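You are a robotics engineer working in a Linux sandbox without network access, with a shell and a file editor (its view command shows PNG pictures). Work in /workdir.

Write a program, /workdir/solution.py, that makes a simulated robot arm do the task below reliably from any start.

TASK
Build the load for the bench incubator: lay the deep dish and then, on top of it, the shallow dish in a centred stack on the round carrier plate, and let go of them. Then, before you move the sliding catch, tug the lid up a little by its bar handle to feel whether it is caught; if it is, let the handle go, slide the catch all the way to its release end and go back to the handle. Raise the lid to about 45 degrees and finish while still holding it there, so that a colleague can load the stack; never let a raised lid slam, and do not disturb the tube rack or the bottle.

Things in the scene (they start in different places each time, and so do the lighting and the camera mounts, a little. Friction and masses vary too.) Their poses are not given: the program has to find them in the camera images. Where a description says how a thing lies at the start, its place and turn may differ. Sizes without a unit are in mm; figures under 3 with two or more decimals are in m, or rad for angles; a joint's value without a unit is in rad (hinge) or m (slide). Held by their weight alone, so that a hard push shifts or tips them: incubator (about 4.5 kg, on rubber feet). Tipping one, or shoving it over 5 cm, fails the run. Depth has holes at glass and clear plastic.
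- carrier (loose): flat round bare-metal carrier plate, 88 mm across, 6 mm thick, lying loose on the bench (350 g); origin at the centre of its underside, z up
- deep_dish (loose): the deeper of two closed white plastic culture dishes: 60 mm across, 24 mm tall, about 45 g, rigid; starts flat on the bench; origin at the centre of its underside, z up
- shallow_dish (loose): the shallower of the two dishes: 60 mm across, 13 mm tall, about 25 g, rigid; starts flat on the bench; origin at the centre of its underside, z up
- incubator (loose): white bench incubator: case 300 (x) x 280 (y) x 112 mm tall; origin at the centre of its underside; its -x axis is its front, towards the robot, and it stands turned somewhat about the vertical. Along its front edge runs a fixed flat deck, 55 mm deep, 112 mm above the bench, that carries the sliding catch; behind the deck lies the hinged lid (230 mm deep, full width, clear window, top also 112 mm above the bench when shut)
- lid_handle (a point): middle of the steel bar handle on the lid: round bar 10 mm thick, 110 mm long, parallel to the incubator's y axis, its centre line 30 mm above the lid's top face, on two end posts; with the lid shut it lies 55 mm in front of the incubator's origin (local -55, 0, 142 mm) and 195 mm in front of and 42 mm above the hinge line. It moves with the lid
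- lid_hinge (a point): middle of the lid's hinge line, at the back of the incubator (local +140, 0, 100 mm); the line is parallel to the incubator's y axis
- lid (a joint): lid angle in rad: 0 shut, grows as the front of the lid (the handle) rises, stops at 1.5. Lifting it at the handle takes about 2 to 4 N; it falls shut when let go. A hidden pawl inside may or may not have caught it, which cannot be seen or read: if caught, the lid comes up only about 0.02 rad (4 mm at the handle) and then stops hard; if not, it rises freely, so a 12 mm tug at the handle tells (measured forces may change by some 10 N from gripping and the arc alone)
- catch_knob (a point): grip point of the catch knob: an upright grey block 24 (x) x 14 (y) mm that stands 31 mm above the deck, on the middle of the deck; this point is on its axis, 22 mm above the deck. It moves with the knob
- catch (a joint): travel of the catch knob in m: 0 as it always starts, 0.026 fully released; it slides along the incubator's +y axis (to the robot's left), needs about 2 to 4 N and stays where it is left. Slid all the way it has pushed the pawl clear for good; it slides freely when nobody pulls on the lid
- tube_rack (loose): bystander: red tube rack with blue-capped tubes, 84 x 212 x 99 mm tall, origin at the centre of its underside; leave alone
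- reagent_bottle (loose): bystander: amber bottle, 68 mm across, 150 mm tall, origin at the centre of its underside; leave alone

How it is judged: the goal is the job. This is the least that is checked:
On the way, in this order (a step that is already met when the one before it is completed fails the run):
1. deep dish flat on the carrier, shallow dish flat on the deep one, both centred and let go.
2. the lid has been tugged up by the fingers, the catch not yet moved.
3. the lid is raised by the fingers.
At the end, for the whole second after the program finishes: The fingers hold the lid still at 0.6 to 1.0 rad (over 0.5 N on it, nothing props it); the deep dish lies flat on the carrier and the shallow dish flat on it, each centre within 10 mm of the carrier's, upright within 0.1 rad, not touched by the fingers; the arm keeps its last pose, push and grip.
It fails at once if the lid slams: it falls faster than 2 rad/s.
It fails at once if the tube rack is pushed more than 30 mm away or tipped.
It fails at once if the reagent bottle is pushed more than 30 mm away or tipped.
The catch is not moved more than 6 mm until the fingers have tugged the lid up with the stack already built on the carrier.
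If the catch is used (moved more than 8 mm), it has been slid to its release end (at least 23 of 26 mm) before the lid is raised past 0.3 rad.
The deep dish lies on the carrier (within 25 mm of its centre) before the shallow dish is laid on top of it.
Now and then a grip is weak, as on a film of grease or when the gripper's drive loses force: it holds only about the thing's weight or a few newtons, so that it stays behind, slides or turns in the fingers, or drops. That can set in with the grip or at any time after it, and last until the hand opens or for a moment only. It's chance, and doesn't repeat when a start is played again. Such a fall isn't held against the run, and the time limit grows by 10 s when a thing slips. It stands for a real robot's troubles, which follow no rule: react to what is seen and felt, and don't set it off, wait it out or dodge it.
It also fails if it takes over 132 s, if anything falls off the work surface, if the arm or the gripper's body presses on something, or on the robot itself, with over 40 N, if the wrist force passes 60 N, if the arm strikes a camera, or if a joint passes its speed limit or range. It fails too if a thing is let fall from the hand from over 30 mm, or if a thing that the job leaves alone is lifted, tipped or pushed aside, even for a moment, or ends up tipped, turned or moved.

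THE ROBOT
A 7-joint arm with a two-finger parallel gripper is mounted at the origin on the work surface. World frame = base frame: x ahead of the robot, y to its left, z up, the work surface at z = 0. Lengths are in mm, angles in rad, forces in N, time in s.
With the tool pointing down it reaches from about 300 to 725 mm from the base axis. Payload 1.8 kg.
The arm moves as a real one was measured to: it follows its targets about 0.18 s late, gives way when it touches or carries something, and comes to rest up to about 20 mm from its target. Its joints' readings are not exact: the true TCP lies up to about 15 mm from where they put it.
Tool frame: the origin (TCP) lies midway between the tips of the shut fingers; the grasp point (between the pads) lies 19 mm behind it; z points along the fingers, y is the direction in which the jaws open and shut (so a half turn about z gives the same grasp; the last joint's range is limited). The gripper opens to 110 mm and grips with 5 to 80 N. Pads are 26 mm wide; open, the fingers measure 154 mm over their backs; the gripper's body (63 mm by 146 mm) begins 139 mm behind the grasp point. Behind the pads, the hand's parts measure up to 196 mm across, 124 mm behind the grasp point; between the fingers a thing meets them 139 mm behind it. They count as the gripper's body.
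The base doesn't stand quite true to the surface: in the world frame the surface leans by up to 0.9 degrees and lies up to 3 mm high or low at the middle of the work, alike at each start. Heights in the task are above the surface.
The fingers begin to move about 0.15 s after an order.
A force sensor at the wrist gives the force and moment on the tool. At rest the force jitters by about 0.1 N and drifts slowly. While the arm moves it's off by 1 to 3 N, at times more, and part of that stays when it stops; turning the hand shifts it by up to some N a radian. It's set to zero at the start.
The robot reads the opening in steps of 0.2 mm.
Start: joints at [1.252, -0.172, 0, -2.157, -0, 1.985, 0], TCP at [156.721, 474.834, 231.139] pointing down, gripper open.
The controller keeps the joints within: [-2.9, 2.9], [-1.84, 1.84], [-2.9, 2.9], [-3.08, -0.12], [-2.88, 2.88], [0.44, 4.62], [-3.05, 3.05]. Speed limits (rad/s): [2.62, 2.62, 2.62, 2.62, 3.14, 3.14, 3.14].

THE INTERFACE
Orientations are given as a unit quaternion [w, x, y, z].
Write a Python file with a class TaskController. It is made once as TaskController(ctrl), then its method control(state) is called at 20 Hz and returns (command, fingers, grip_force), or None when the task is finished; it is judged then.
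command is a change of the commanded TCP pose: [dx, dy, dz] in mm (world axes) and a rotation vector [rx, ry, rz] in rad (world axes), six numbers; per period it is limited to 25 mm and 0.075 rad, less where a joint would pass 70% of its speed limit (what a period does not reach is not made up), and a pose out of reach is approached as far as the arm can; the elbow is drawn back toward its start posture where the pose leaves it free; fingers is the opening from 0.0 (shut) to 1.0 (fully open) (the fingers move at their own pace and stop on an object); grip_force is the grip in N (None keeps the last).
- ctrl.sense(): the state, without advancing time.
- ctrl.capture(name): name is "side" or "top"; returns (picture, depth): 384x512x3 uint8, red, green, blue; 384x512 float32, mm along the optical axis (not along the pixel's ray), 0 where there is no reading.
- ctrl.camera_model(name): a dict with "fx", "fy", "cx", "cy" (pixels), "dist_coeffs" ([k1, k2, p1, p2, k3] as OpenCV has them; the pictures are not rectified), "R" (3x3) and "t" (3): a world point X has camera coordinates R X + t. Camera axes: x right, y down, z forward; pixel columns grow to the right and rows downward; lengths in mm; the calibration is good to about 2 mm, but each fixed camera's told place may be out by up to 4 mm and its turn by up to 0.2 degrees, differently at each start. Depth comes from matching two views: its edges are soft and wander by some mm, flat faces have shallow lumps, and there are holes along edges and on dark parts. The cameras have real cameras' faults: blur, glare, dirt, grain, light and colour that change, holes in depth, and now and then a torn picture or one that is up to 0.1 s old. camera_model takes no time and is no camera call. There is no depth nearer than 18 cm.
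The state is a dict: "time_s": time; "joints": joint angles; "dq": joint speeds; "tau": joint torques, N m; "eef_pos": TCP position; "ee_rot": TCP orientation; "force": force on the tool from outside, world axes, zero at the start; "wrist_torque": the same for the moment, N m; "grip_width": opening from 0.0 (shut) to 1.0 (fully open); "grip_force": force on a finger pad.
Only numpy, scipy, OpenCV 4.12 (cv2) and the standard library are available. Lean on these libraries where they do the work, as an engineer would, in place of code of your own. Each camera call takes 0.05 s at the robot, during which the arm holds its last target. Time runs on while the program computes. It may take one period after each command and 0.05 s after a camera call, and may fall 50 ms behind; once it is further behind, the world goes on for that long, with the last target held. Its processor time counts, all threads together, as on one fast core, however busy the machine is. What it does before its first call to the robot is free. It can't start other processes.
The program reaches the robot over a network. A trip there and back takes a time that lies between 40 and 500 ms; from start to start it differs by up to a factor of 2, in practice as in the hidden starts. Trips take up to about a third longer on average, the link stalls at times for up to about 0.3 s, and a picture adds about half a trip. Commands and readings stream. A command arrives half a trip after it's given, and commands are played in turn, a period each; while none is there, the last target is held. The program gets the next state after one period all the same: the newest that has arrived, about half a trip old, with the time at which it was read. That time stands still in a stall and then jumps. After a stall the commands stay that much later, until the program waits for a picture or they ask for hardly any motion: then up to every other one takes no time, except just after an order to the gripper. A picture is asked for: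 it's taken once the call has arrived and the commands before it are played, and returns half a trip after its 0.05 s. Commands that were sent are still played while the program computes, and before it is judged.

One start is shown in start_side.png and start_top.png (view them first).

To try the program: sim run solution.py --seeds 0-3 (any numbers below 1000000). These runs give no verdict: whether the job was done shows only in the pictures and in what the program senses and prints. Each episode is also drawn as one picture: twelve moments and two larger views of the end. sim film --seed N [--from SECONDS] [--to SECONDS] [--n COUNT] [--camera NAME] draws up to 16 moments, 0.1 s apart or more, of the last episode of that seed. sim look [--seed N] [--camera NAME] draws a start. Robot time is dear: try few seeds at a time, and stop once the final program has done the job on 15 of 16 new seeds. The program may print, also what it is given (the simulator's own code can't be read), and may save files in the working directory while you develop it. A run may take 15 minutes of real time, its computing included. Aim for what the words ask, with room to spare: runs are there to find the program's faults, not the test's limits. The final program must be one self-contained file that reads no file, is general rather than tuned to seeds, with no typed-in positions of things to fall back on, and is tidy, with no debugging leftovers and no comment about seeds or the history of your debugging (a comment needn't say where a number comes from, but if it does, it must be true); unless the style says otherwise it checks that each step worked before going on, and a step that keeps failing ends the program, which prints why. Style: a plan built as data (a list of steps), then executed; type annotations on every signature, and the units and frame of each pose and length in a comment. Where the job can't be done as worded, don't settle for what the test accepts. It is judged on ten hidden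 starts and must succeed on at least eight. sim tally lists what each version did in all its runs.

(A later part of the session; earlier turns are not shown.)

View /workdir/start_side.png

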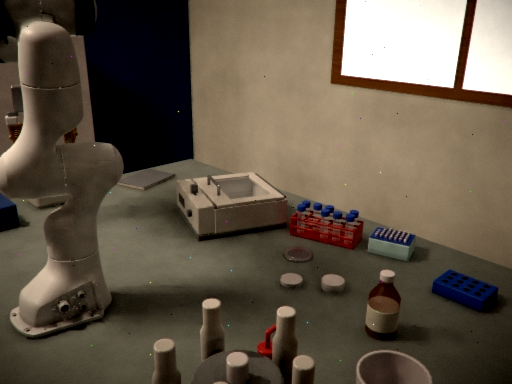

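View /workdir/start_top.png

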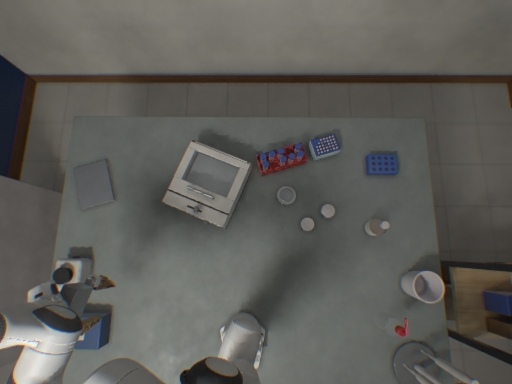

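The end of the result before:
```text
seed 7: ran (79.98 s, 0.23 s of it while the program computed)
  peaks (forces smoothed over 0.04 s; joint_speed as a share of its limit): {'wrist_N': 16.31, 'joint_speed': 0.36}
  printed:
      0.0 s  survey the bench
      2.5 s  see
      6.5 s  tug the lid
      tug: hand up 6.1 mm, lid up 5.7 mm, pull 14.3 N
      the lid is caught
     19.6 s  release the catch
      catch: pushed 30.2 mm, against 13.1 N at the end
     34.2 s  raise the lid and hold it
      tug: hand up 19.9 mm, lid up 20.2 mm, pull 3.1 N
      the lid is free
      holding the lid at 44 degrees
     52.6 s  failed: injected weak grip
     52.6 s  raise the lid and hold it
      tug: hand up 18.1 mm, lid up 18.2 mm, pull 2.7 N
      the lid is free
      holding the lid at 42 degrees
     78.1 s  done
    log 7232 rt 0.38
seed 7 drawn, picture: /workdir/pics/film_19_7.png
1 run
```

```bash
cd /workdir; sim film --seed 7 --from 52 --to 62 --n 16; sim run solution.py --seeds 100-103
```

```text
picture: /workdir/pics/part_0_7.png
seed 100: ran (63.33 s, 0.4 s of it while the program computed)
  peaks (forces smoothed over 0.04 s; joint_speed as a share of its limit): {'wrist_N': 6.39, 'joint_speed': 0.4}
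  printed:
      0.0 s  survey the bench
      1.6 s  lay the deep dish on the carrier
      the stack is centred within 3.3 mm
     24.6 s  lay the shallow dish on the deep one
      the stack is centred within 4.9 mm
     45.8 s  tug the lid
      tug: hand up 16.6 mm, lid up 16.5 mm, pull 3.3 N
      the lid is free
     56.2 s  raise the lid and hold it
      holding the lid at 43 degrees
     61.8 s  done
seed 101: ran (88.8 s, 0.41 s of it while the program computed)
  peaks (forces smoothed over 0.04 s; joint_speed as a share of its limit): {'wrist_N': 13.73, 'joint_speed': 0.36}
  printed:
      0.0 s  survey the bench
      1.6 s  lay the deep dish on the carrier
      the stack is centred within 3.2 mm
     25.1 s  lay the shallow dish on the deep one
      the stack is centred within 4.6 mm
     46.9 s  tug the lid
      tug: hand up 6.3 mm, lid up 6.2 mm, pull 13.4 N
      the lid is caught
     57.2 s  release the catch
      catch: pushed 31.7 mm, against 11.9 N at the end
     71.5 s  raise the lid and hold it
      tug: hand up 15.7 mm, lid up 15.4 mm, pull 3.1 N
      the lid is free
      holding the lid at 44 degrees
     87.3 s  done
seed 102: ran (81.51 s, 0.64 s of it while the program computed)
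  peaks (forces smoothed over 0.04 s; joint_speed as a share of its limit): {'wrist_N': 7.53, 'joint_speed': 0.34}
  printed:
      0.0 s  survey the bench
      1.7 s  lay the deep dish on the carrier
     25.7 s  failed: the stack is 7.9 mm off centre
     25.7 s  lay the deep dish on the carrier
     40.5 s  failed: the stack is 8.7 mm off centre
     40.5 s  lay the deep dish on the carrier
     53.6 s  failed: the stack is 8.8 mm off centre
     53.6 s  lay the deep dish on the carrier
     67.2 s  failed: the stack is 8.6 mm off centre
     67.2 s  lay the deep dish on the carrier
     80.0 s  failed: the stack is 8.5 mm off centre
    Giving up: could not lay the deep dish on the carrier in 5 tries; last because the stack is 8.5 mm off centre.
seed 103: ran (109.72 s, 0.61 s of it while the program computed)
  peaks (forces smoothed over 0.04 s; joint_speed as a share of its limit): {'wrist_N': 11.58, 'joint_speed': 0.32}
  printed:
      0.0 s  survey the bench
      2.8 s  lay the deep dish on the carrier
      the stack is centred within 4.1 mm
     27.8 s  lay the shallow dish on the deep one
     49.2 s  failed: the stack is 11.3 mm off centre
     49.2 s  lay the shallow dish on the deep one
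     63.8 s  failed: the stack is 11.4 mm off centre
     63.8 s  lay the shallow dish on the deep one
     79.1 s  failed: the stack is 11.4 mm off centre
     79.1 s  lay the shallow dish on the deep one
     93.7 s  failed: the stack is 10.8 mm off centre
     93.7 s  lay the shallow dish on the deep one
    108.0 s  failed: the stack is 10.7 mm off centre
    Giving up: could not lay the shallow dish on the deep one in 5 tries; last because the stack is 10.7 mm off centre.
seed 100 drawn, picture: /workdir/pics/film_23_100.png
seed 101 drawn, picture: /workdir/pics/film_23_101.png
seed 102 drawn, picture: /workdir/pics/film_23_102.png
seed 103 drawn, picture: /workdir/pics/film_23_103.png
4 run
```

View /workdir/pics/part_0_7.png

View /workdir/pics/film_23_102.png

View /workdir/pics/film_23_103.png

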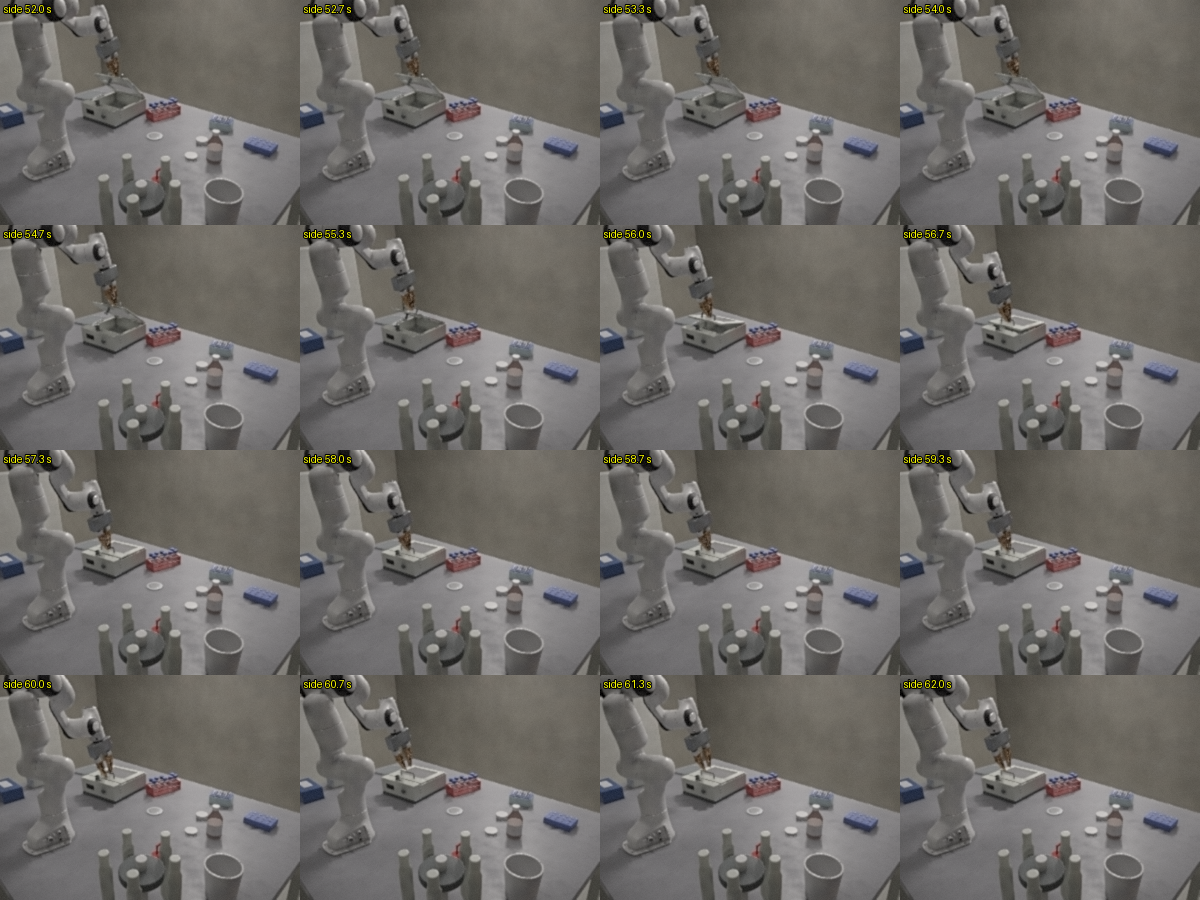

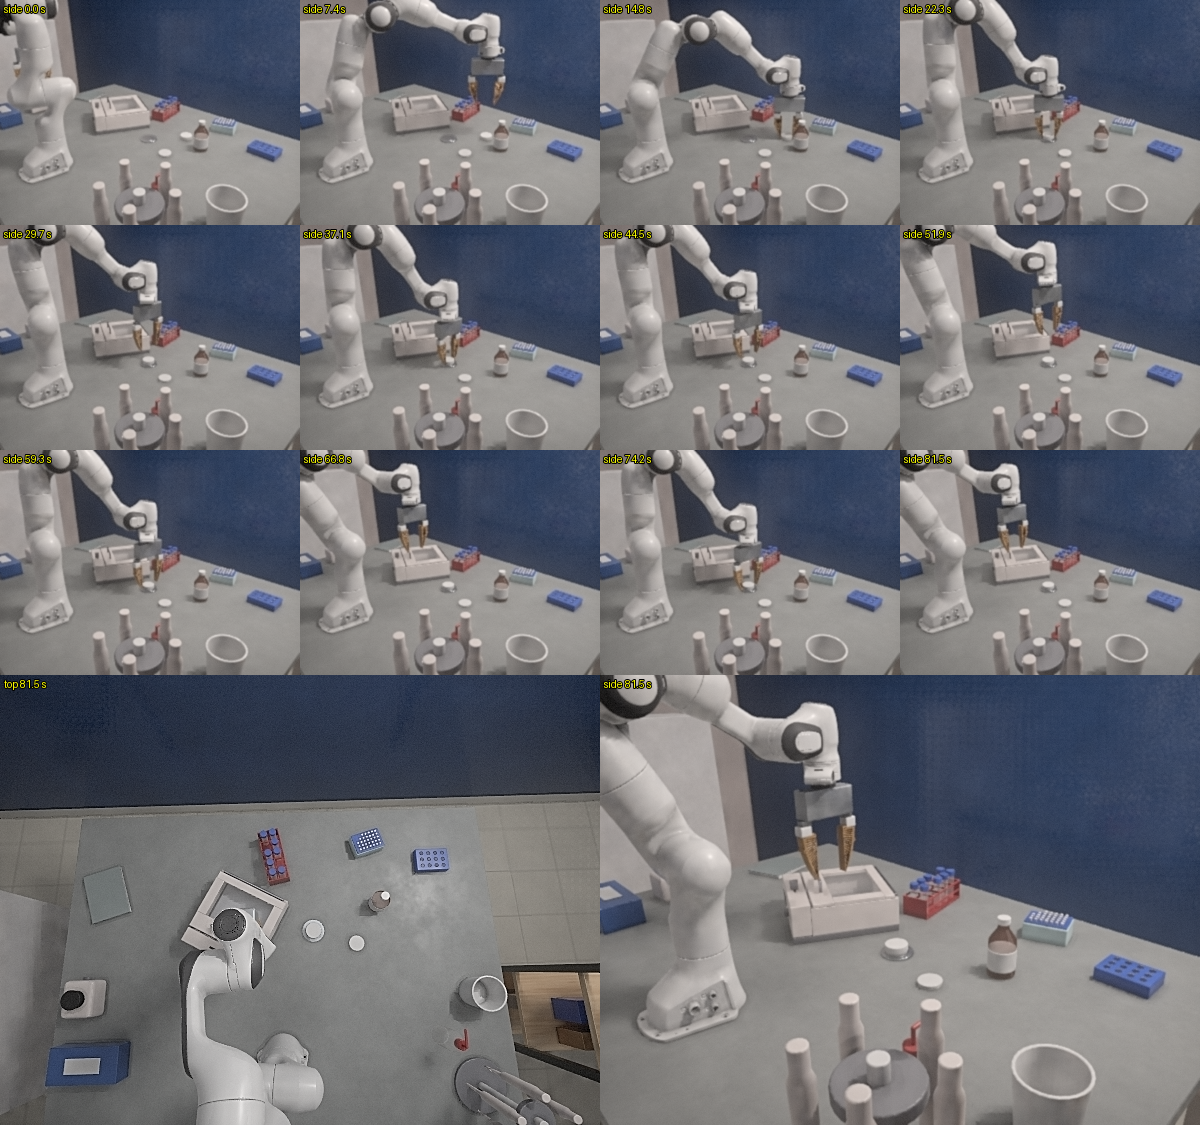

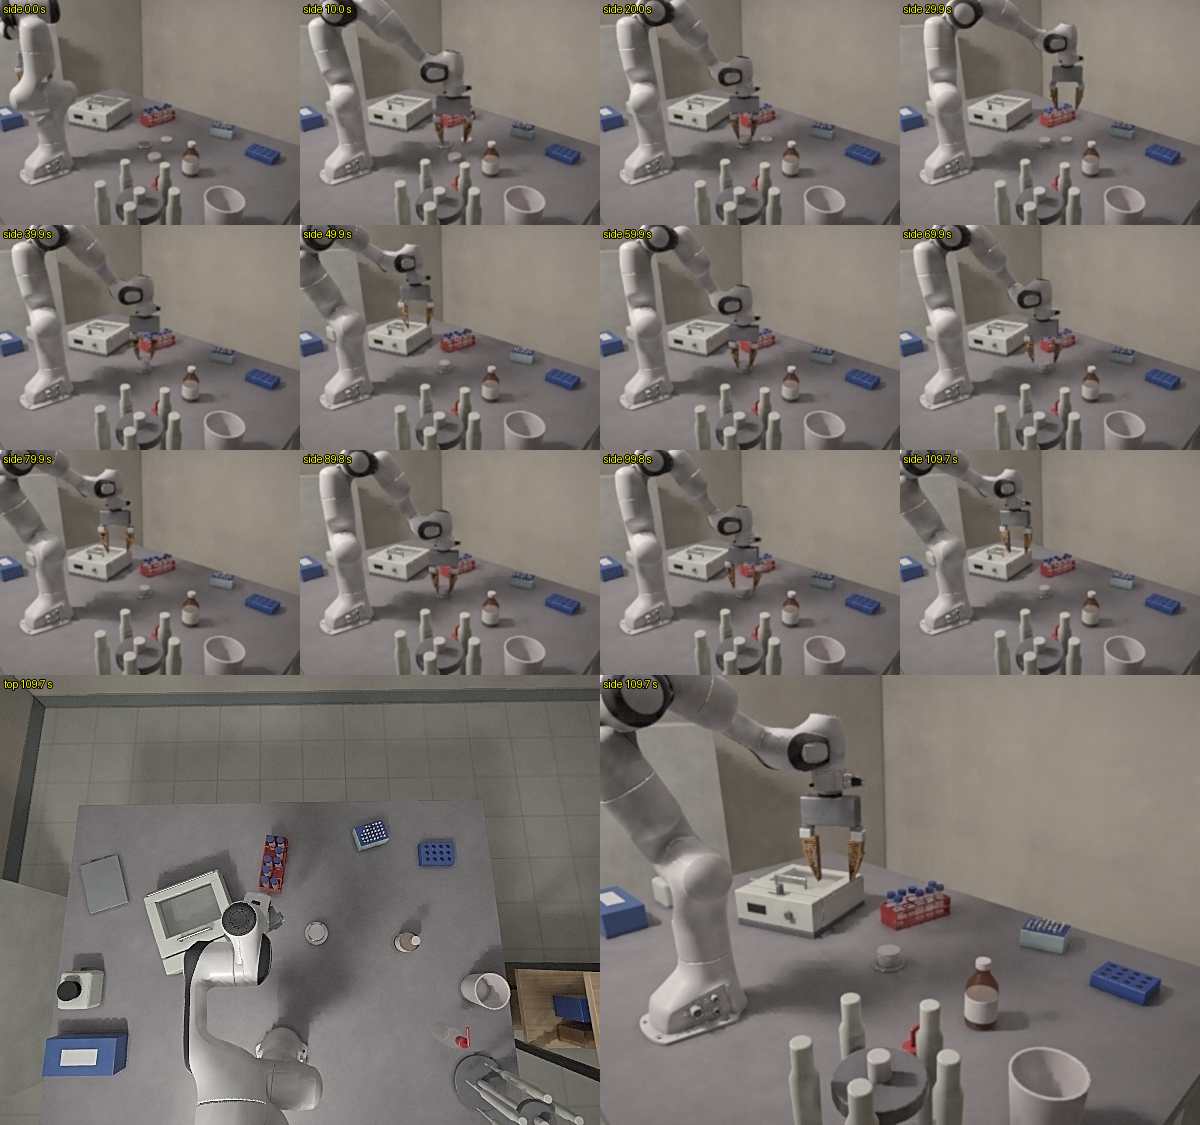

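```bash
cd /workdir && cat -n solution.py | sed -n 1,520p
```

```bash
cd /workdir && cat -n solution.py | sed -n 520,1100p
```

```bash
cd /workdir && ls; ls dev data; cat dev/mk.py dev/inject.py dev/sh.py dev/hf.py dev/ed.py dev/lg.py; sim tally
```

```text
     1	"""Stack two culture dishes on a carrier plate, then open an incubator's lid and hold it.
     2	
     3	The top camera finds the things, the side camera finds the hand (whose joint readings are
     4	inexact), and the wrist's force sensor finds contacts. The job is the list of steps in
     5	`Job.plan`; `execute` runs it.
     6	
     7	Units: mm, rad, N and s, also where a bare number is used; places in a picture in pixels.
     8	Frames:
     9	  world     the robot's base frame as the top camera sees it. The side camera is registered to
    10	            it, and the arm's readings are corrected to it by looking at the hand.
    11	  reading   the base frame as the arm's joint readings have it.
    12	  tool      origin between the fingertips, z along the fingers, y along the jaws' travel.
    13	  case      the incubator's: origin at the centre of its underside, -x its front, z up.
    14	A "height" is measured from the bench, which is not quite the world's z = 0.
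    15	"""
    16	from __future__ import annotations
    17	
    18	from collections import deque
    19	from dataclasses import dataclass
    20	from functools import partial
    21	from typing import Any, Callable, Generator, Sequence
    22	
    23	import cv2
    24	import numpy as np
    25	from scipy import ndimage
    26	from scipy.spatial import ConvexHull
    27	from scipy.spatial.transform import Rotation, Slerp
    28	
    29	cv2.setNumThreads(1)
    30	
    31	Array = np.ndarray
    32	Motion = Generator[Array, None, Any]  # yields one six-number arm command per period
    33	
    34	PERIOD = 0.05                         # s
    35	UP = np.array([0.0, 0.0, 1.0])        # world
    36	
    37	
    38	@dataclass(frozen=True)
    39	class Disc:
    40	    """A flat round thing."""
    41	    name: str
    42	    radius: float     # mm
    43	    thickness: float  # mm
    44	
    45	
    46	CARRIER = Disc("carrier", 44.0, 6.0)
    47	DEEP = Disc("deep dish", 30.0, 24.0)
    48	SHALLOW = Disc("shallow dish", 30.0, 13.0)
    49	STACKED_ON = {DEEP: 6.0, SHALLOW: 30.0}       # mm, height of each dish's underside in the stack
    50	
    51	# The incubator, in mm, case frame.
    52	CASE_TOP = (np.array([-150.0, -140.0, 112.0]),    # opposite corners of the deck and the shut lid
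    53	            np.array([140.0, 140.0, 112.0]))
    54	DECK_HEIGHT = 112.0
    55	HANDLE = np.array([-55.0, 0.0, 142.0])        # lid shut
    56	HINGE = np.array([140.0, 0.0, 100.0])
    57	KNOB = np.array([-122.5, 0.0, 134.0])         # its y is measured in the picture
    58	KNOB_WIDTH = 14.0                             # along y
    59	CATCH_TRAVEL = 26.0                           # along +y
    60	BAR_THICKNESS = 10.0
    61	
    62	BOTTLE_RADIUS, BOTTLE_HEIGHT = 34.0, 150.0    # mm
    63	
    64	# The hand, in mm, tool frame.
    65	JAW_TRAVEL = 110.0
    66	PAD_WIDTH = 26.0
    67	GRASP_DEPTH = 19.0                            # of the grasp point behind the fingertips
    68	BODY = (np.array([-25.0, -73.0, -228.0]),     # opposite corners, as it shows in the pictures
    69	        np.array([25.0, 73.0, -158.0]))
    70	HAND_MIDDLE = np.array([0.0, 0.0, -120.0])
    71	# Side outlines as (distance outward from the pad's face, z), read off the pictures.
    72	FINGER = np.array([[0, 0], [2, 0], [22, -45], [33, -80], [39, -118], [0, -120]], float)
    73	FINGER_MOUNT = np.array([[11, -117], [42, -117], [42, -139], [11, -139]], float)
    74	FINGER_SLIDE = np.array([[7, -139], [35, -139], [35, -158], [7, -158]], float)
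    75	
    76	# The arm's links as modified Denavit-Hartenberg rows: a (mm), d (mm), alpha (quarter turns).
    77	LINKS = ((0, 333, 0), (0, 0, -1), (0, 316, 1), (82.5, 0, 1), (-82.5, 384, -1), (0, 0, 1), (88, 0, 1))
    78	REACH = (280.0, 740.0)                        # mm from the base's axis, with the tool pointing down
    79	
    80	# The searched part of the bench, in and just beyond the arm's reach: mm, world.
    81	CELL = 4.0
    82	GRID = np.stack(np.meshgrid(np.arange(180.0, 860.0, CELL), np.arange(-680.0, 600.0, CELL),
    83	                            indexing="ij"), axis=-1)
    84	
    85	YAWS = np.radians(np.arange(-90, 111, 7.5))   # rad, world: tool yaws to choose from at the dishes
    86	SAFE_HEIGHT = 190.0       # mm: fingertips this high clear everything, even before the hand is seen
    87	DISH_OPENING = 88.0       # mm, jaws around a dish
    88	BAR_OPENING = 38.0        # mm, jaws around the handle
    89	DISH_GRIP, BAR_GRIP = 15.0, 25.0   # N
    90	TIPS_ABOVE = 5.0          # mm, fingertips above a gripped dish's underside: clear of what it is laid on
    91	CENTRED = 5.0             # mm: a dish farther than this from the carrier's centre is put right
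    92	LATE = 62.0               # s: after this, the time left is needed for the lid ...
    93	CENTRED_WHEN_LATE = 7.5   # mm: ... and only a dish farther off than this is put right
    94	NUDGE = 16.0              # mm: up to this far the jaws push it to the centre; beyond, it is laid again
    95	HAND_TILT = 0.25          # rad: at the incubator the hand leans towards the robot, which saves reach
    96	TUG = 12.0                # mm at the handle
    97	CAUGHT_PULL = 10.0        # N: a free lid takes 2 to 4
    98	LID_GOAL = np.pi / 4      # rad
    99	SAG = 3.5                 # mm by which the arm stays below and inward of its target
   100	MAX_FORCE = 35.0          # N at the wrist: a movement is broken off above this
   101	
   102	
   103	class StepFailed(Exception):
   104	    """A step did not work; the message says why."""
   105	
   106	
   107	# ---------------------------------------------------------------------------------- geometry
   108	
   109	def unit(vector: Array) -> Array:
   110	    return vector / np.linalg.norm(vector)
   111	
   112	
   113	def azimuth(point: Array) -> float:
   114	    """Direction (rad) of a point or vector (mm, world) about the world's z."""
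   115	    return float(np.arctan2(point[1], point[0]))
   116	
   117	
   118	def heading(yaw: float) -> Array:
   119	    """The level unit vector (world) at `yaw` rad."""
   120	    return np.array([np.cos(yaw), np.sin(yaw), 0.0])
   121	
   122	
   123	def wrap(angle: float | Array, period: float) -> float | Array:
   124	    """The angle (rad) brought within half a period of zero."""
   125	    return (angle + period / 2) % period - period / 2
   126	
   127	
   128	def combinations(*lines: Sequence[float]) -> Array:
   129	    """Every combination of the lines' values, one to a row."""
   130	    return np.stack(np.meshgrid(*lines), axis=-1).reshape(-1, len(lines))
   131	
   132	
   133	def box(low: Array, high: Array) -> Array:
   134	    """All corners (mm) of the axis-parallel box with these opposite corners (mm)."""
   135	    return combinations(*zip(low, high))
   136	
   137	
   138	def rim(centre: Array, radius: float) -> Array:
   139	    """Points (mm, world) on a level circle about `centre` (mm, world); `radius` in mm."""
   140	    angles = np.linspace(0, 2 * np.pi, 36, endpoint=False)
   141	    return centre + radius * np.column_stack([np.cos(angles), np.sin(angles), np.zeros_like(angles)])
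   142	
   143	
   144	def hand_parts(opening: float) -> list[Array]:
   145	    """Corners (mm, tool) of the hand's convex parts, the body first; `opening` in mm."""
   146	    parts = [box(*BODY)]
   147	    for outline, half_width in ((FINGER, PAD_WIDTH / 2), (FINGER_MOUNT, 15.0), (FINGER_SLIDE, 11.0)):
   148	        for side in (-1, 1):
   149	            parts.append(np.array([[x, side * (opening / 2 + y), z]
   150	                                   for x in (-half_width, half_width) for y, z in outline]))
   151	    return parts
   152	
   153	
   154	def swing(start: Array, end: Array, share: float) -> Array:
   155	    """The point (mm) a share of the way from start to end (mm), going round the robot's base."""
   156	    ends = np.array([[np.hypot(p[0], p[1]), azimuth(p), p[2]] for p in (start, end)])
   157	    radius, angle, z = ends[0] + share * (ends[1] - ends[0])
   158	    return np.array([radius * np.cos(angle), radius * np.sin(angle), z])
   159	
   160	
   161	def eased(duration: float) -> Array:
   162	    """Shares of a movement, one per period, that start and stop gently; `duration` in s."""
   163	    periods = max(2, int(np.ceil(duration / PERIOD)))
   164	    return 0.5 - 0.5 * np.cos(np.linspace(0, np.pi, periods + 1)[1:])
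   165	
   166	
   167	def clearance(obstacles: Array, tcp: Array, yaw: float, opening: float, load: float = 0.0) -> float:
   168	    """Sideways gap (mm) between the upright hand and the nearest obstacle that reaches up to it.
   169	
   170	    `obstacles` are top points of solid columns and `tcp` the hand's place (mm, world); `yaw` is
   171	    in rad; `opening` and `load`, the radius of a held dish, in mm.
   172	    """
   173	    near = obstacles[obstacles[:, 2] > tcp[2]] - tcp
   174	    if len(near) == 0:
   175	        return np.inf
   176	    x = np.abs(near[:, :2] @ [np.cos(yaw), np.sin(yaw)])
   177	    y = np.abs(near[:, :2] @ [-np.sin(yaw), np.cos(yaw)])
   178	    back = np.interp(near[:, 2], -FINGER[1:-1, 1], FINGER[1:-1, 0] + 4)
   179	    half_x = np.where(near[:, 2] > 130, BODY[1][0] + 7, PAD_WIDTH / 2)
   180	    gap = np.hypot(np.maximum(x - half_x, 0), np.maximum(y - opening / 2 - back, 0))
   181	    return float(np.minimum(gap, np.hypot(x, y) - load).min())
   182	
   183	
   184	@dataclass(frozen=True)
   185	class Bench:
   186	    """The bench's plane: z = slope . (x, y) + level, in mm, world."""
   187	    slope: Array
   188	    level: float
   189	
   190	    @property
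   191	    def lean(self) -> Rotation:
   192	        """Turns the world's z onto the bench's normal."""
   193	        return Rotation.from_rotvec([self.slope[1], -self.slope[0], 0])
   194	
   195	    def height(self, points: Array) -> Array:
   196	        """Height (mm) of points (mm, world) above the bench."""
   197	        return points[..., 2] - points[..., :2] @ self.slope - self.level
   198	
   199	    def point(self, at: Array, height: float) -> Array:
   200	        """The point or points (mm, world) `height` mm above the bench at the x and y of `at`."""
   201	        z = at[..., :2] @ self.slope + self.level + height
   202	        return np.concatenate([at[..., :2], z[..., None]], axis=-1)
   203	
   204	    def upright(self, yaw: float) -> Rotation:
   205	        """Tool orientation (world) with the fingers square to the bench and tool x at `yaw` rad."""
   206	        return self.lean * Rotation.from_euler("xz", [np.pi, yaw])
   207	
   208	
   209	@dataclass(frozen=True)
   210	class Incubator:
   211	    origin: Array      # mm, world
   212	    turn: Rotation     # case frame to world
   213	    knob_y: float      # mm, case frame, as the catch starts
   214	
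   215	    def point(self, local: Array) -> Array:
   216	        """From mm in the case frame to mm in the world."""
   217	        return self.origin + self.turn.apply(local)
   218	
   219	    def local(self, points: Array) -> Array:
   220	        """From mm in the world to mm in the case frame."""
   221	        return self.turn.apply(points - self.origin, inverse=True)
   222	
   223	    def handle(self, angle: float) -> Array:
   224	        """The handle's middle (mm, world) with the lid at `angle` rad."""
   225	        return self.point(HINGE + Rotation.from_euler("y", angle).apply(HANDLE - HINGE))
   226	
   227	    def angle_at(self, handle: Array) -> float:
   228	        """The lid's angle (rad) with its handle at this point (mm, world)."""
   229	        now, shut = self.local(handle) - HINGE, HANDLE - HINGE
   230	        return float(np.arctan2(now[2], -now[0]) - np.arctan2(shut[2], -shut[0]))
   231	
   232	    @property
   233	    def hand_turn(self) -> Rotation:
   234	        """Tool orientation (world) for the handle and the catch: the jaws close across the bar."""
   235	        return self.turn * Rotation.from_euler("xzy", [np.pi, np.pi / 2, -HAND_TILT])
   236	
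   237	
   238	# ---------------------------------------------------------------------------------- cameras
   239	
   240	class Camera:
   241	    """A fixed camera; a world point X (mm) has camera coordinates R X + t."""
   242	
   243	    def __init__(self, name: str, model: dict[str, Any]) -> None:
   244	        self.name = name
   245	        self.R, self.t = np.array(model["R"], float), np.array(model["t"], float)
   246	        self.K = np.array([[model["fx"], 0, model["cx"]], [0, model["fy"], model["cy"]], [0, 0, 1]])
   247	        self.distortion = np.array(model["dist_coeffs"], float)
   248	        pixels = np.stack(np.meshgrid(np.arange(512.0), np.arange(384.0)), axis=-1)
   249	        flat = cv2.undistortPoints(pixels.reshape(-1, 1, 2), self.K, self.distortion)
   250	        # World direction of each pixel, in mm per mm of depth.
   251	        self.rays = np.dstack([flat.reshape(384, 512, 2), np.ones((384, 512))]) @ self.R
   252	
   253	    @property
   254	    def place(self) -> Array:
   255	        """mm, world."""
   256	        return -self.R.T @ self.t
   257	
   258	    def project(self, points: Array) -> Array:
   259	        """Pixels (column, row) of points (mm, world)."""
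   260	        pixels, _ = cv2.projectPoints(points.reshape(-1, 3), cv2.Rodrigues(self.R)[0], self.t,
   261	                                      self.K, self.distortion)
   262	        return pixels.reshape(*points.shape[:-1], 2).astype(np.float32)
   263	
   264	    def shifted(self, point: Array, pixels: Array, depth: float = 0.0) -> Array:
   265	        """The point (mm, world) moved by `pixels` in the picture and by `depth` mm of depth."""
   266	        local = self.R @ point + self.t
   267	        local[:2] += pixels * local[2] / np.diag(self.K)[:2]
   268	        return self.R.T @ (local * (1 + depth / local[2]) - self.t)
   269	
   270	    def at_z(self, point: Array, z: float) -> Array:
   271	        """Where the line of sight through `point` (mm, world) has this world z (mm)."""
   272	        ray = point - self.place
   273	        return self.place + ray * (z - self.place[2]) / ray[2]
   274	
   275	
   276	class View:
   277	    """One or more pictures of a still scene, merged."""
   278	
   279	    def __init__(self, camera: Camera, shots: Sequence[tuple[Array, Array]]) -> None:
   280	        self.camera = camera
   281	        depths = np.stack([depth for _, depth in shots])
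   282	        readings = np.count_nonzero(depths, axis=0)
   283	        self.depth = np.where(readings > 0, depths.sum(axis=0) / np.maximum(readings, 1), np.nan)
   284	        picture = np.mean([picture for picture, _ in shots], axis=0, dtype=np.float32)
   285	        tone = cv2.GaussianBlur(np.sqrt(picture + 4), (0, 0), 0.6)
   286	        self.gradient = [cv2.Scharr(tone, -1, *order, scale=1 / 32) for order in ((1, 0), (0, 1))]
   287	
   288	    @property
   289	    def points(self) -> Array:
   290	        """The point (mm, world) seen in each pixel; NaN where there is no depth."""
   291	        return self.camera.place + self.camera.rays * self.depth[..., None]
   292	
   293	    def outline(self, parts: Sequence[Array]) -> tuple[Array, Array]:
   294	        """Pixels along the joint silhouette of convex parts (corners in mm, world), and normals."""
   295	        hulls = [cv2.convexHull(self.camera.project(part))[:, 0] for part in parts]
   296	        spots, normals = [], []
   297	        for hull in hulls:
   298	            sides = np.roll(hull, -1, axis=0) - hull
   299	            lengths = np.linalg.norm(sides, axis=1)
   300	            ends = np.cumsum(lengths)
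   301	            for along in np.arange(0.5, ends[-1], max(1.5, ends[-1] / 120)):
   302	                i = int(np.searchsorted(ends, along))
   303	                tangent = sides[i] / lengths[i]
   304	                spot = hull[i] + tangent * (along - ends[i] + lengths[i])
   305	                if all(cv2.pointPolygonTest(other, tuple(map(float, spot)), True) < -0.5
   306	                       for other in hulls if other is not hull):
   307	                    spots.append(spot)
   308	                    normals.append([tangent[1], -tangent[0]])
   309	        return np.array(spots, np.float32), np.array(normals, np.float32)
   310	
   311	    def match(self, parts: Sequence[Array], pivot: Array, reach: int,
   312	              max_roll: float = 0.0) -> tuple[Array, float, float]:
   313	        """Lay the silhouette of convex parts (corners in mm, world) on the picture's edges.
   314	
   315	        Tries shifts up to `reach` pixels and rolls up to `max_roll` rad about `pivot` (mm, world).
   316	        Returns the best shift (pixels), its roll (rad, about the line of sight) and its contrast:
   317	        its edge strength over that of a typical wrong place.
   318	        """
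   319	        spots, normals = self.outline(parts)
   320	        lever = (spots - self.camera.project(pivot))[:, ::-1] * [-1, 1]
   321	
   322	        def strengths(trials: Array) -> Array:
   323	            at = (spots + trials[:, None, :2] + trials[:, None, 2:] * lever).astype(np.float32)
   324	            across = sum(cv2.remap(g, at, None, cv2.INTER_LINEAR) * normals[:, [axis]]
   325	                         for axis, g in enumerate(self.gradient))
   326	            return (np.einsum("ijk,ijk->ij", across, across) ** 0.35).mean(axis=1)
   327	
   328	        def spread(shift: float, shifts: int, roll: float) -> Array:
   329	            line = np.linspace(-shift, shift, shifts)
   330	            return combinations(line, line, np.linspace(-roll, roll, 5 if roll else 1))
   331	
   332	        trials = spread(reach, 2 * reach + 1, max_roll)
   333	        scores = strengths(trials)
   334	        typical = float(np.median(scores)) + 1e-6
   335	        for shrink in (1.0, 0.4, 0.15):
   336	            trials = trials[scores.argmax()] + spread(0.8 * shrink, 5, 0.4 * max_roll * shrink)
   337	            scores = strengths(trials)
   338	        best = trials[scores.argmax()]
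   339	        return best[:2], float(best[2]), float(scores.max()) / typical
   340	
   341	    def depth_excess(self, part: Array) -> float:
   342	        """How much farther off (mm) a convex part (corners in mm, world) is seen; NaN if unseen."""
   343	        mask = np.zeros(self.depth.shape, np.uint8)
   344	        cv2.fillConvexPoly(mask, cv2.convexHull(self.camera.project(part).round().astype(np.int32)), 1)
   345	        inside = cv2.erode(mask, np.ones((7, 7), np.uint8)) > 0
   346	        faces = ConvexHull(part).equations
   347	        outside = faces[:, :3] @ self.camera.place + faces[:, 3]
   348	        closing = -self.camera.rays[inside] @ faces[outside > 0, :3].T
   349	        excess = self.depth[inside] - (outside[outside > 0] / closing).max(axis=1)
   350	        excess = excess[np.abs(excess) < 35]
   351	        return float(np.median(excess)) if len(excess) > 60 else np.nan
   352	
   353	
   354	# ---------------------------------------------------------------------------------- perception
   355	
   356	def on_grid(points: Array) -> Array:
   357	    """Which of the points (mm, world) lie over the searched part of the bench."""
   358	    return ((points[..., :2] > GRID[0, 0]) & (points[..., :2] < GRID[-1, -1])).all(axis=-1)
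   359	
   360	
   361	def find_bench(view: View) -> Bench:
   362	    """Fit a plane to what lies near the world's z = 0."""
   363	    points = view.points[::2, ::2]
   364	    points = points[on_grid(points) & (np.abs(points[..., 2]) < 25)]
   365	    if len(points) < 1000:
   366	        raise StepFailed("the bench is not seen")
   367	    terms = np.column_stack([points[:, :2], np.ones(len(points))])
   368	    near = np.ones(len(points), bool)
   369	    for band in (8, 5, 4, 4):
   370	        fit = np.linalg.lstsq(terms[near], points[near, 2], rcond=None)[0]
   371	        near = np.abs(terms @ fit - points[:, 2]) < band
   372	    return Bench(fit[:2], float(fit[2]))
   373	
   374	
   375	def find_discs(view: View, bench: Bench, radius: float, low: float, high: float,
   376	               max_slope: float) -> list[tuple[Array, float]]:
   377	    """Top centres (mm, world) of discs of this radius (mm), `low` to `high` mm up.
   378	
   379	    A flat patch, no steeper than `max_slope`, that stands above its surroundings in the depth is a
   380	    candidate; its round edge in the picture gives the exact centre. Each comes with that edge's
   381	    contrast, the best first.
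   382	    """
   383	    camera = view.camera
   384	    seen = bench.height(view.points).astype(np.float32)
   385	    holes = np.isnan(seen)
   386	    seen[holes] = cv2.medianBlur(np.nan_to_num(seen), 5)[holes]
   387	    floor = bench.point(GRID, 0.0)
   388	    heights = np.clip(cv2.remap(seen, camera.project(floor), None, cv2.INTER_LINEAR), -10, 80)
   389	
   390	    x, y = np.mgrid[-15:16, -15:16] * CELL
   391	    r, sector = np.hypot(x, y), (np.arctan2(y, x) // (np.pi / 4)) % 8
   392	    face, around = r < radius - 7, (r > radius + 5) & (r < radius + 15)
   393	
   394	    def mean(image: Array, where: Array, weight: float | Array = 1.0) -> Array:
   395	        return cv2.filter2D(image, -1, (where * weight / where.sum()).astype(np.float32))
   396	
   397	    top = mean(heights, face)
   398	    spread = np.mean(x[face] ** 2)
   399	    slope = np.hypot(mean(heights, face, x), mean(heights, face, y)) / spread
   400	    rough = np.sqrt(np.maximum(mean(heights ** 2, face) - top ** 2 - slope ** 2 * spread, 0))
   401	    drops = np.sort([top - mean(heights, around & (sector == k)) for k in range(8)], axis=0)
   402	    flat = (rough < 3.5) & (slope < max_slope)
   403	    score = np.where(flat & (top > low) & (top < high), drops[2:5].mean(axis=0) - rough, 0)
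   404	    peaks = np.argwhere((score > 0.4 * low) & (score == ndimage.maximum_filter(score, 11)))
   405	
   406	    found = []
   407	    for cell in map(tuple, peaks):
   408	        centre = camera.at_z(floor[cell], floor[cell][2] + top[cell])
   409	        pixels, _, contrast = view.match([rim(centre, radius)], centre, 3)
   410	        found.append((camera.at_z(camera.shifted(centre, pixels), centre[2]), contrast))
   411	    return sorted(found, key=lambda entry: -entry[1])
   412	
   413	
   414	def find_dishes(view: View, bench: Bench, carrier: Array) -> dict[Disc, Array]:
   415	    """Top centres (mm, world) of the dishes that show; `carrier` is its centre (mm, world)."""
   416	    deep, shallow = [], []
   417	    for top, contrast in find_discs(view, bench, DEEP.radius, 9.0, 50.0, 0.6):
   418	        gap = np.linalg.norm((top - carrier)[:2])
   419	        # On the carrier a dish lies 6 mm higher, and with one edge on it about half that.
   420	        tall = bench.height(top) - np.interp(gap, [42, 46, 72, 76], [6, 4, 3, 0])
   421	        if gap < CARRIER.radius and tall > 30.5:    # white on white, so its edge may be faint
   422	            shallow.append(top)
   423	        elif tall < 30.5 and contrast > (1.3 if gap < 70 else 1.7):
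   424	            (deep if tall > 18.5 else shallow).append(top)
   425	    if len(deep) == 2 and not shallow:              # the shallow one leans on the deep one
   426	        deep.sort(key=lambda top: np.linalg.norm((top - carrier)[:2]))
   427	        shallow.append(deep.pop())
   428	    return {dish: tops[0] for dish, tops in ((DEEP, deep), (SHALLOW, shallow)) if tops}
   429	
   430	
   431	def find_overhang(view: View, bench: Bench, carrier: Array) -> Array:
   432	    """How far and which way (mm, world) the dishes on the carrier stand out of a centred stack.
   433	
   434	    This is the only sign of where the deep dish lies once the shallow one covers it.
   435	    """
   436	    points = view.points
   437	    heights = bench.height(points)
   438	    points = points[(heights > 20) & (heights < 55)
   439	                    & (np.linalg.norm((points - carrier)[..., :2], axis=-1) < 58)]
   440	    if len(points) < 30:
   441	        return np.zeros(3)
   442	    ways = np.array([heading(yaw) for yaw in np.linspace(0, 2 * np.pi, 24, endpoint=False)])
   443	    beyond = np.maximum(np.sort((points - carrier) @ ways.T, axis=0)[-4:].mean(axis=0) - DEEP.radius, 0)
   444	    return beyond.max() * unit(beyond @ ways) if beyond.any() else np.zeros(3)
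   445	
   446	
   447	def find_incubator(view: View, bench: Bench) -> Incubator:
   448	    """Find the case by its flat top, its front by the handle, and the knob on its deck."""
   449	    points = view.points
   450	    heights = bench.height(points)
   451	    level = np.abs(heights - DECK_HEIGHT) < 7
   452	    level &= ndimage.binary_opening(level, np.ones((2, 2)))
   453	    labels, count = ndimage.label(cv2.dilate(level.astype(np.uint8), np.ones((5, 5), np.uint8)))
   454	    if count == 0:
   455	        raise StepFailed("the incubator is not seen")
   456	    face = points[level & (labels == np.bincount(labels[level]).argmax())]
   457	    centre, size, degrees = cv2.minAreaRect(face[:, :2].astype(np.float32))
   458	    if np.abs(np.sort(size) - np.sort((CASE_TOP[1] - CASE_TOP[0])[:2])).max() > 25:
   459	        raise StepFailed("nothing of the incubator's size is seen")
   460	    raised = points[(heights > HANDLE[2] - 10) & (heights < HANDLE[2] + 15)]
   461	
   462	    def placed(middle: Array, yaw: float) -> Incubator:
   463	        turn = bench.lean * Rotation.from_euler("z", yaw)
   464	        return Incubator(middle - turn.apply(np.mean(CASE_TOP, axis=0)), turn, 0.0)
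   465	
   466	    def near(case: Incubator, spot: Array, half: Sequence[float]) -> Array:
   467	        local = case.local(raised)
   468	        return local[(np.abs(local - spot)[:, :2] < half).all(axis=1)]
   469	
   470	    middle = bench.point(np.array(centre), DECK_HEIGHT)
   471	    yaw = max(np.radians(degrees + 90 * np.arange(4)),
   472	              key=lambda trial: len(near(placed(middle, trial), HANDLE, (15, 65))))
   473	    pixels, roll, _ = view.match([placed(middle, yaw).point(box(*CASE_TOP))], middle, 2, 0.03)
   474	    case = placed(view.camera.at_z(view.camera.shifted(middle, pixels), middle[2]), yaw - roll)
   475	    bar, knob = near(case, HANDLE, (15, 65)), near(case, KNOB, (22, 50))
   476	    if len(bar) < 15 or len(knob) < 4:
   477	        raise StepFailed("the incubator's handle or catch is not seen")
   478	    # The hinge blurs the top's back edge, so the handle has the last word along x.
   479	    return Incubator(case.point(np.array([bar[:, 0].mean() - HANDLE[0], 0, 0])), case.turn,
   480	                     float(knob[:, 1].mean()))
   481	
   482	
   483	def find_obstacles(view: View, bench: Bench, case: Incubator, discs: Sequence[Array]) -> Array:
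   484	    """Top points (mm, world) of all that stands on the bench, but for the discs (centres in mm)."""
   485	    points = view.points
   486	    heights = bench.height(points)
   487	    standing = on_grid(points) & (heights > 10) & (heights < SAFE_HEIGHT - 15)
   488	    points = points[standing & ndimage.binary_opening(standing, np.ones((2, 2)))]
   489	    for centre in discs:
   490	        points = points[(np.linalg.norm((points - centre)[:, :2], axis=1) > CARRIER.radius)
   491	                        | (points[:, 2] > centre[2] + 10)]
   492	    # The bottle's glass gives no depth, so its body is filled in below its cap.
   493	    cap = points[(np.abs(bench.height(points) - BOTTLE_HEIGHT) < 8)
   494	                 & (np.abs(case.local(points)[:, :2]).max(axis=1) > 165)]
   495	    if len(cap):
   496	        points = np.vstack([points, rim(np.median(cap, axis=0), BOTTLE_RADIUS)])
   497	    points = points[np.argsort(-points[:, 2])]
   498	    _, highest = np.unique((points[:, :2] // 6).astype(int) @ [1, 1000], return_index=True)
   499	    return points[highest]
   500	
   501	
   502	def find_lid_angle(view: View, case: Incubator) -> float | None:
   503	    """The lid's angle (rad), from the depth of its two side rails; None if they are hidden."""
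   504	    points = view.points
   505	    local = case.local(points[on_grid(points)]) - HINGE
   506	    radius = np.hypot(local[:, 0], local[:, 2])
   507	    rail = (np.abs(np.abs(local[:, 1]) - 105) < 28) & (radius > 110) & (radius < 220)
   508	    angles = (np.arctan2(local[rail, 2], -local[rail, 0])
   509	              - np.arcsin((DECK_HEIGHT - HINGE[2]) / radius[rail]))
   510	    angles = angles[(angles > -0.035) & (angles < 1.55)]
   511	    counts, edges = np.histogram(angles, np.arange(-0.04, 1.6, 0.04))
   512	    if counts.max() < 20:
   513	        return None
   514	    return float(np.median(angles[np.abs(angles - edges[counts.argmax()] - 0.02) < 0.06]))
   515	
   516	
   517	def register(view: View, bench: Bench, parts: Sequence[Array]) -> None:
   518	    """Shift the view's camera so that it sees these parts (mm, world) and the bench where they are."""
   519	    camera = view.camera
   520	    middle = np.vstack(parts).mean(axis=0)
```

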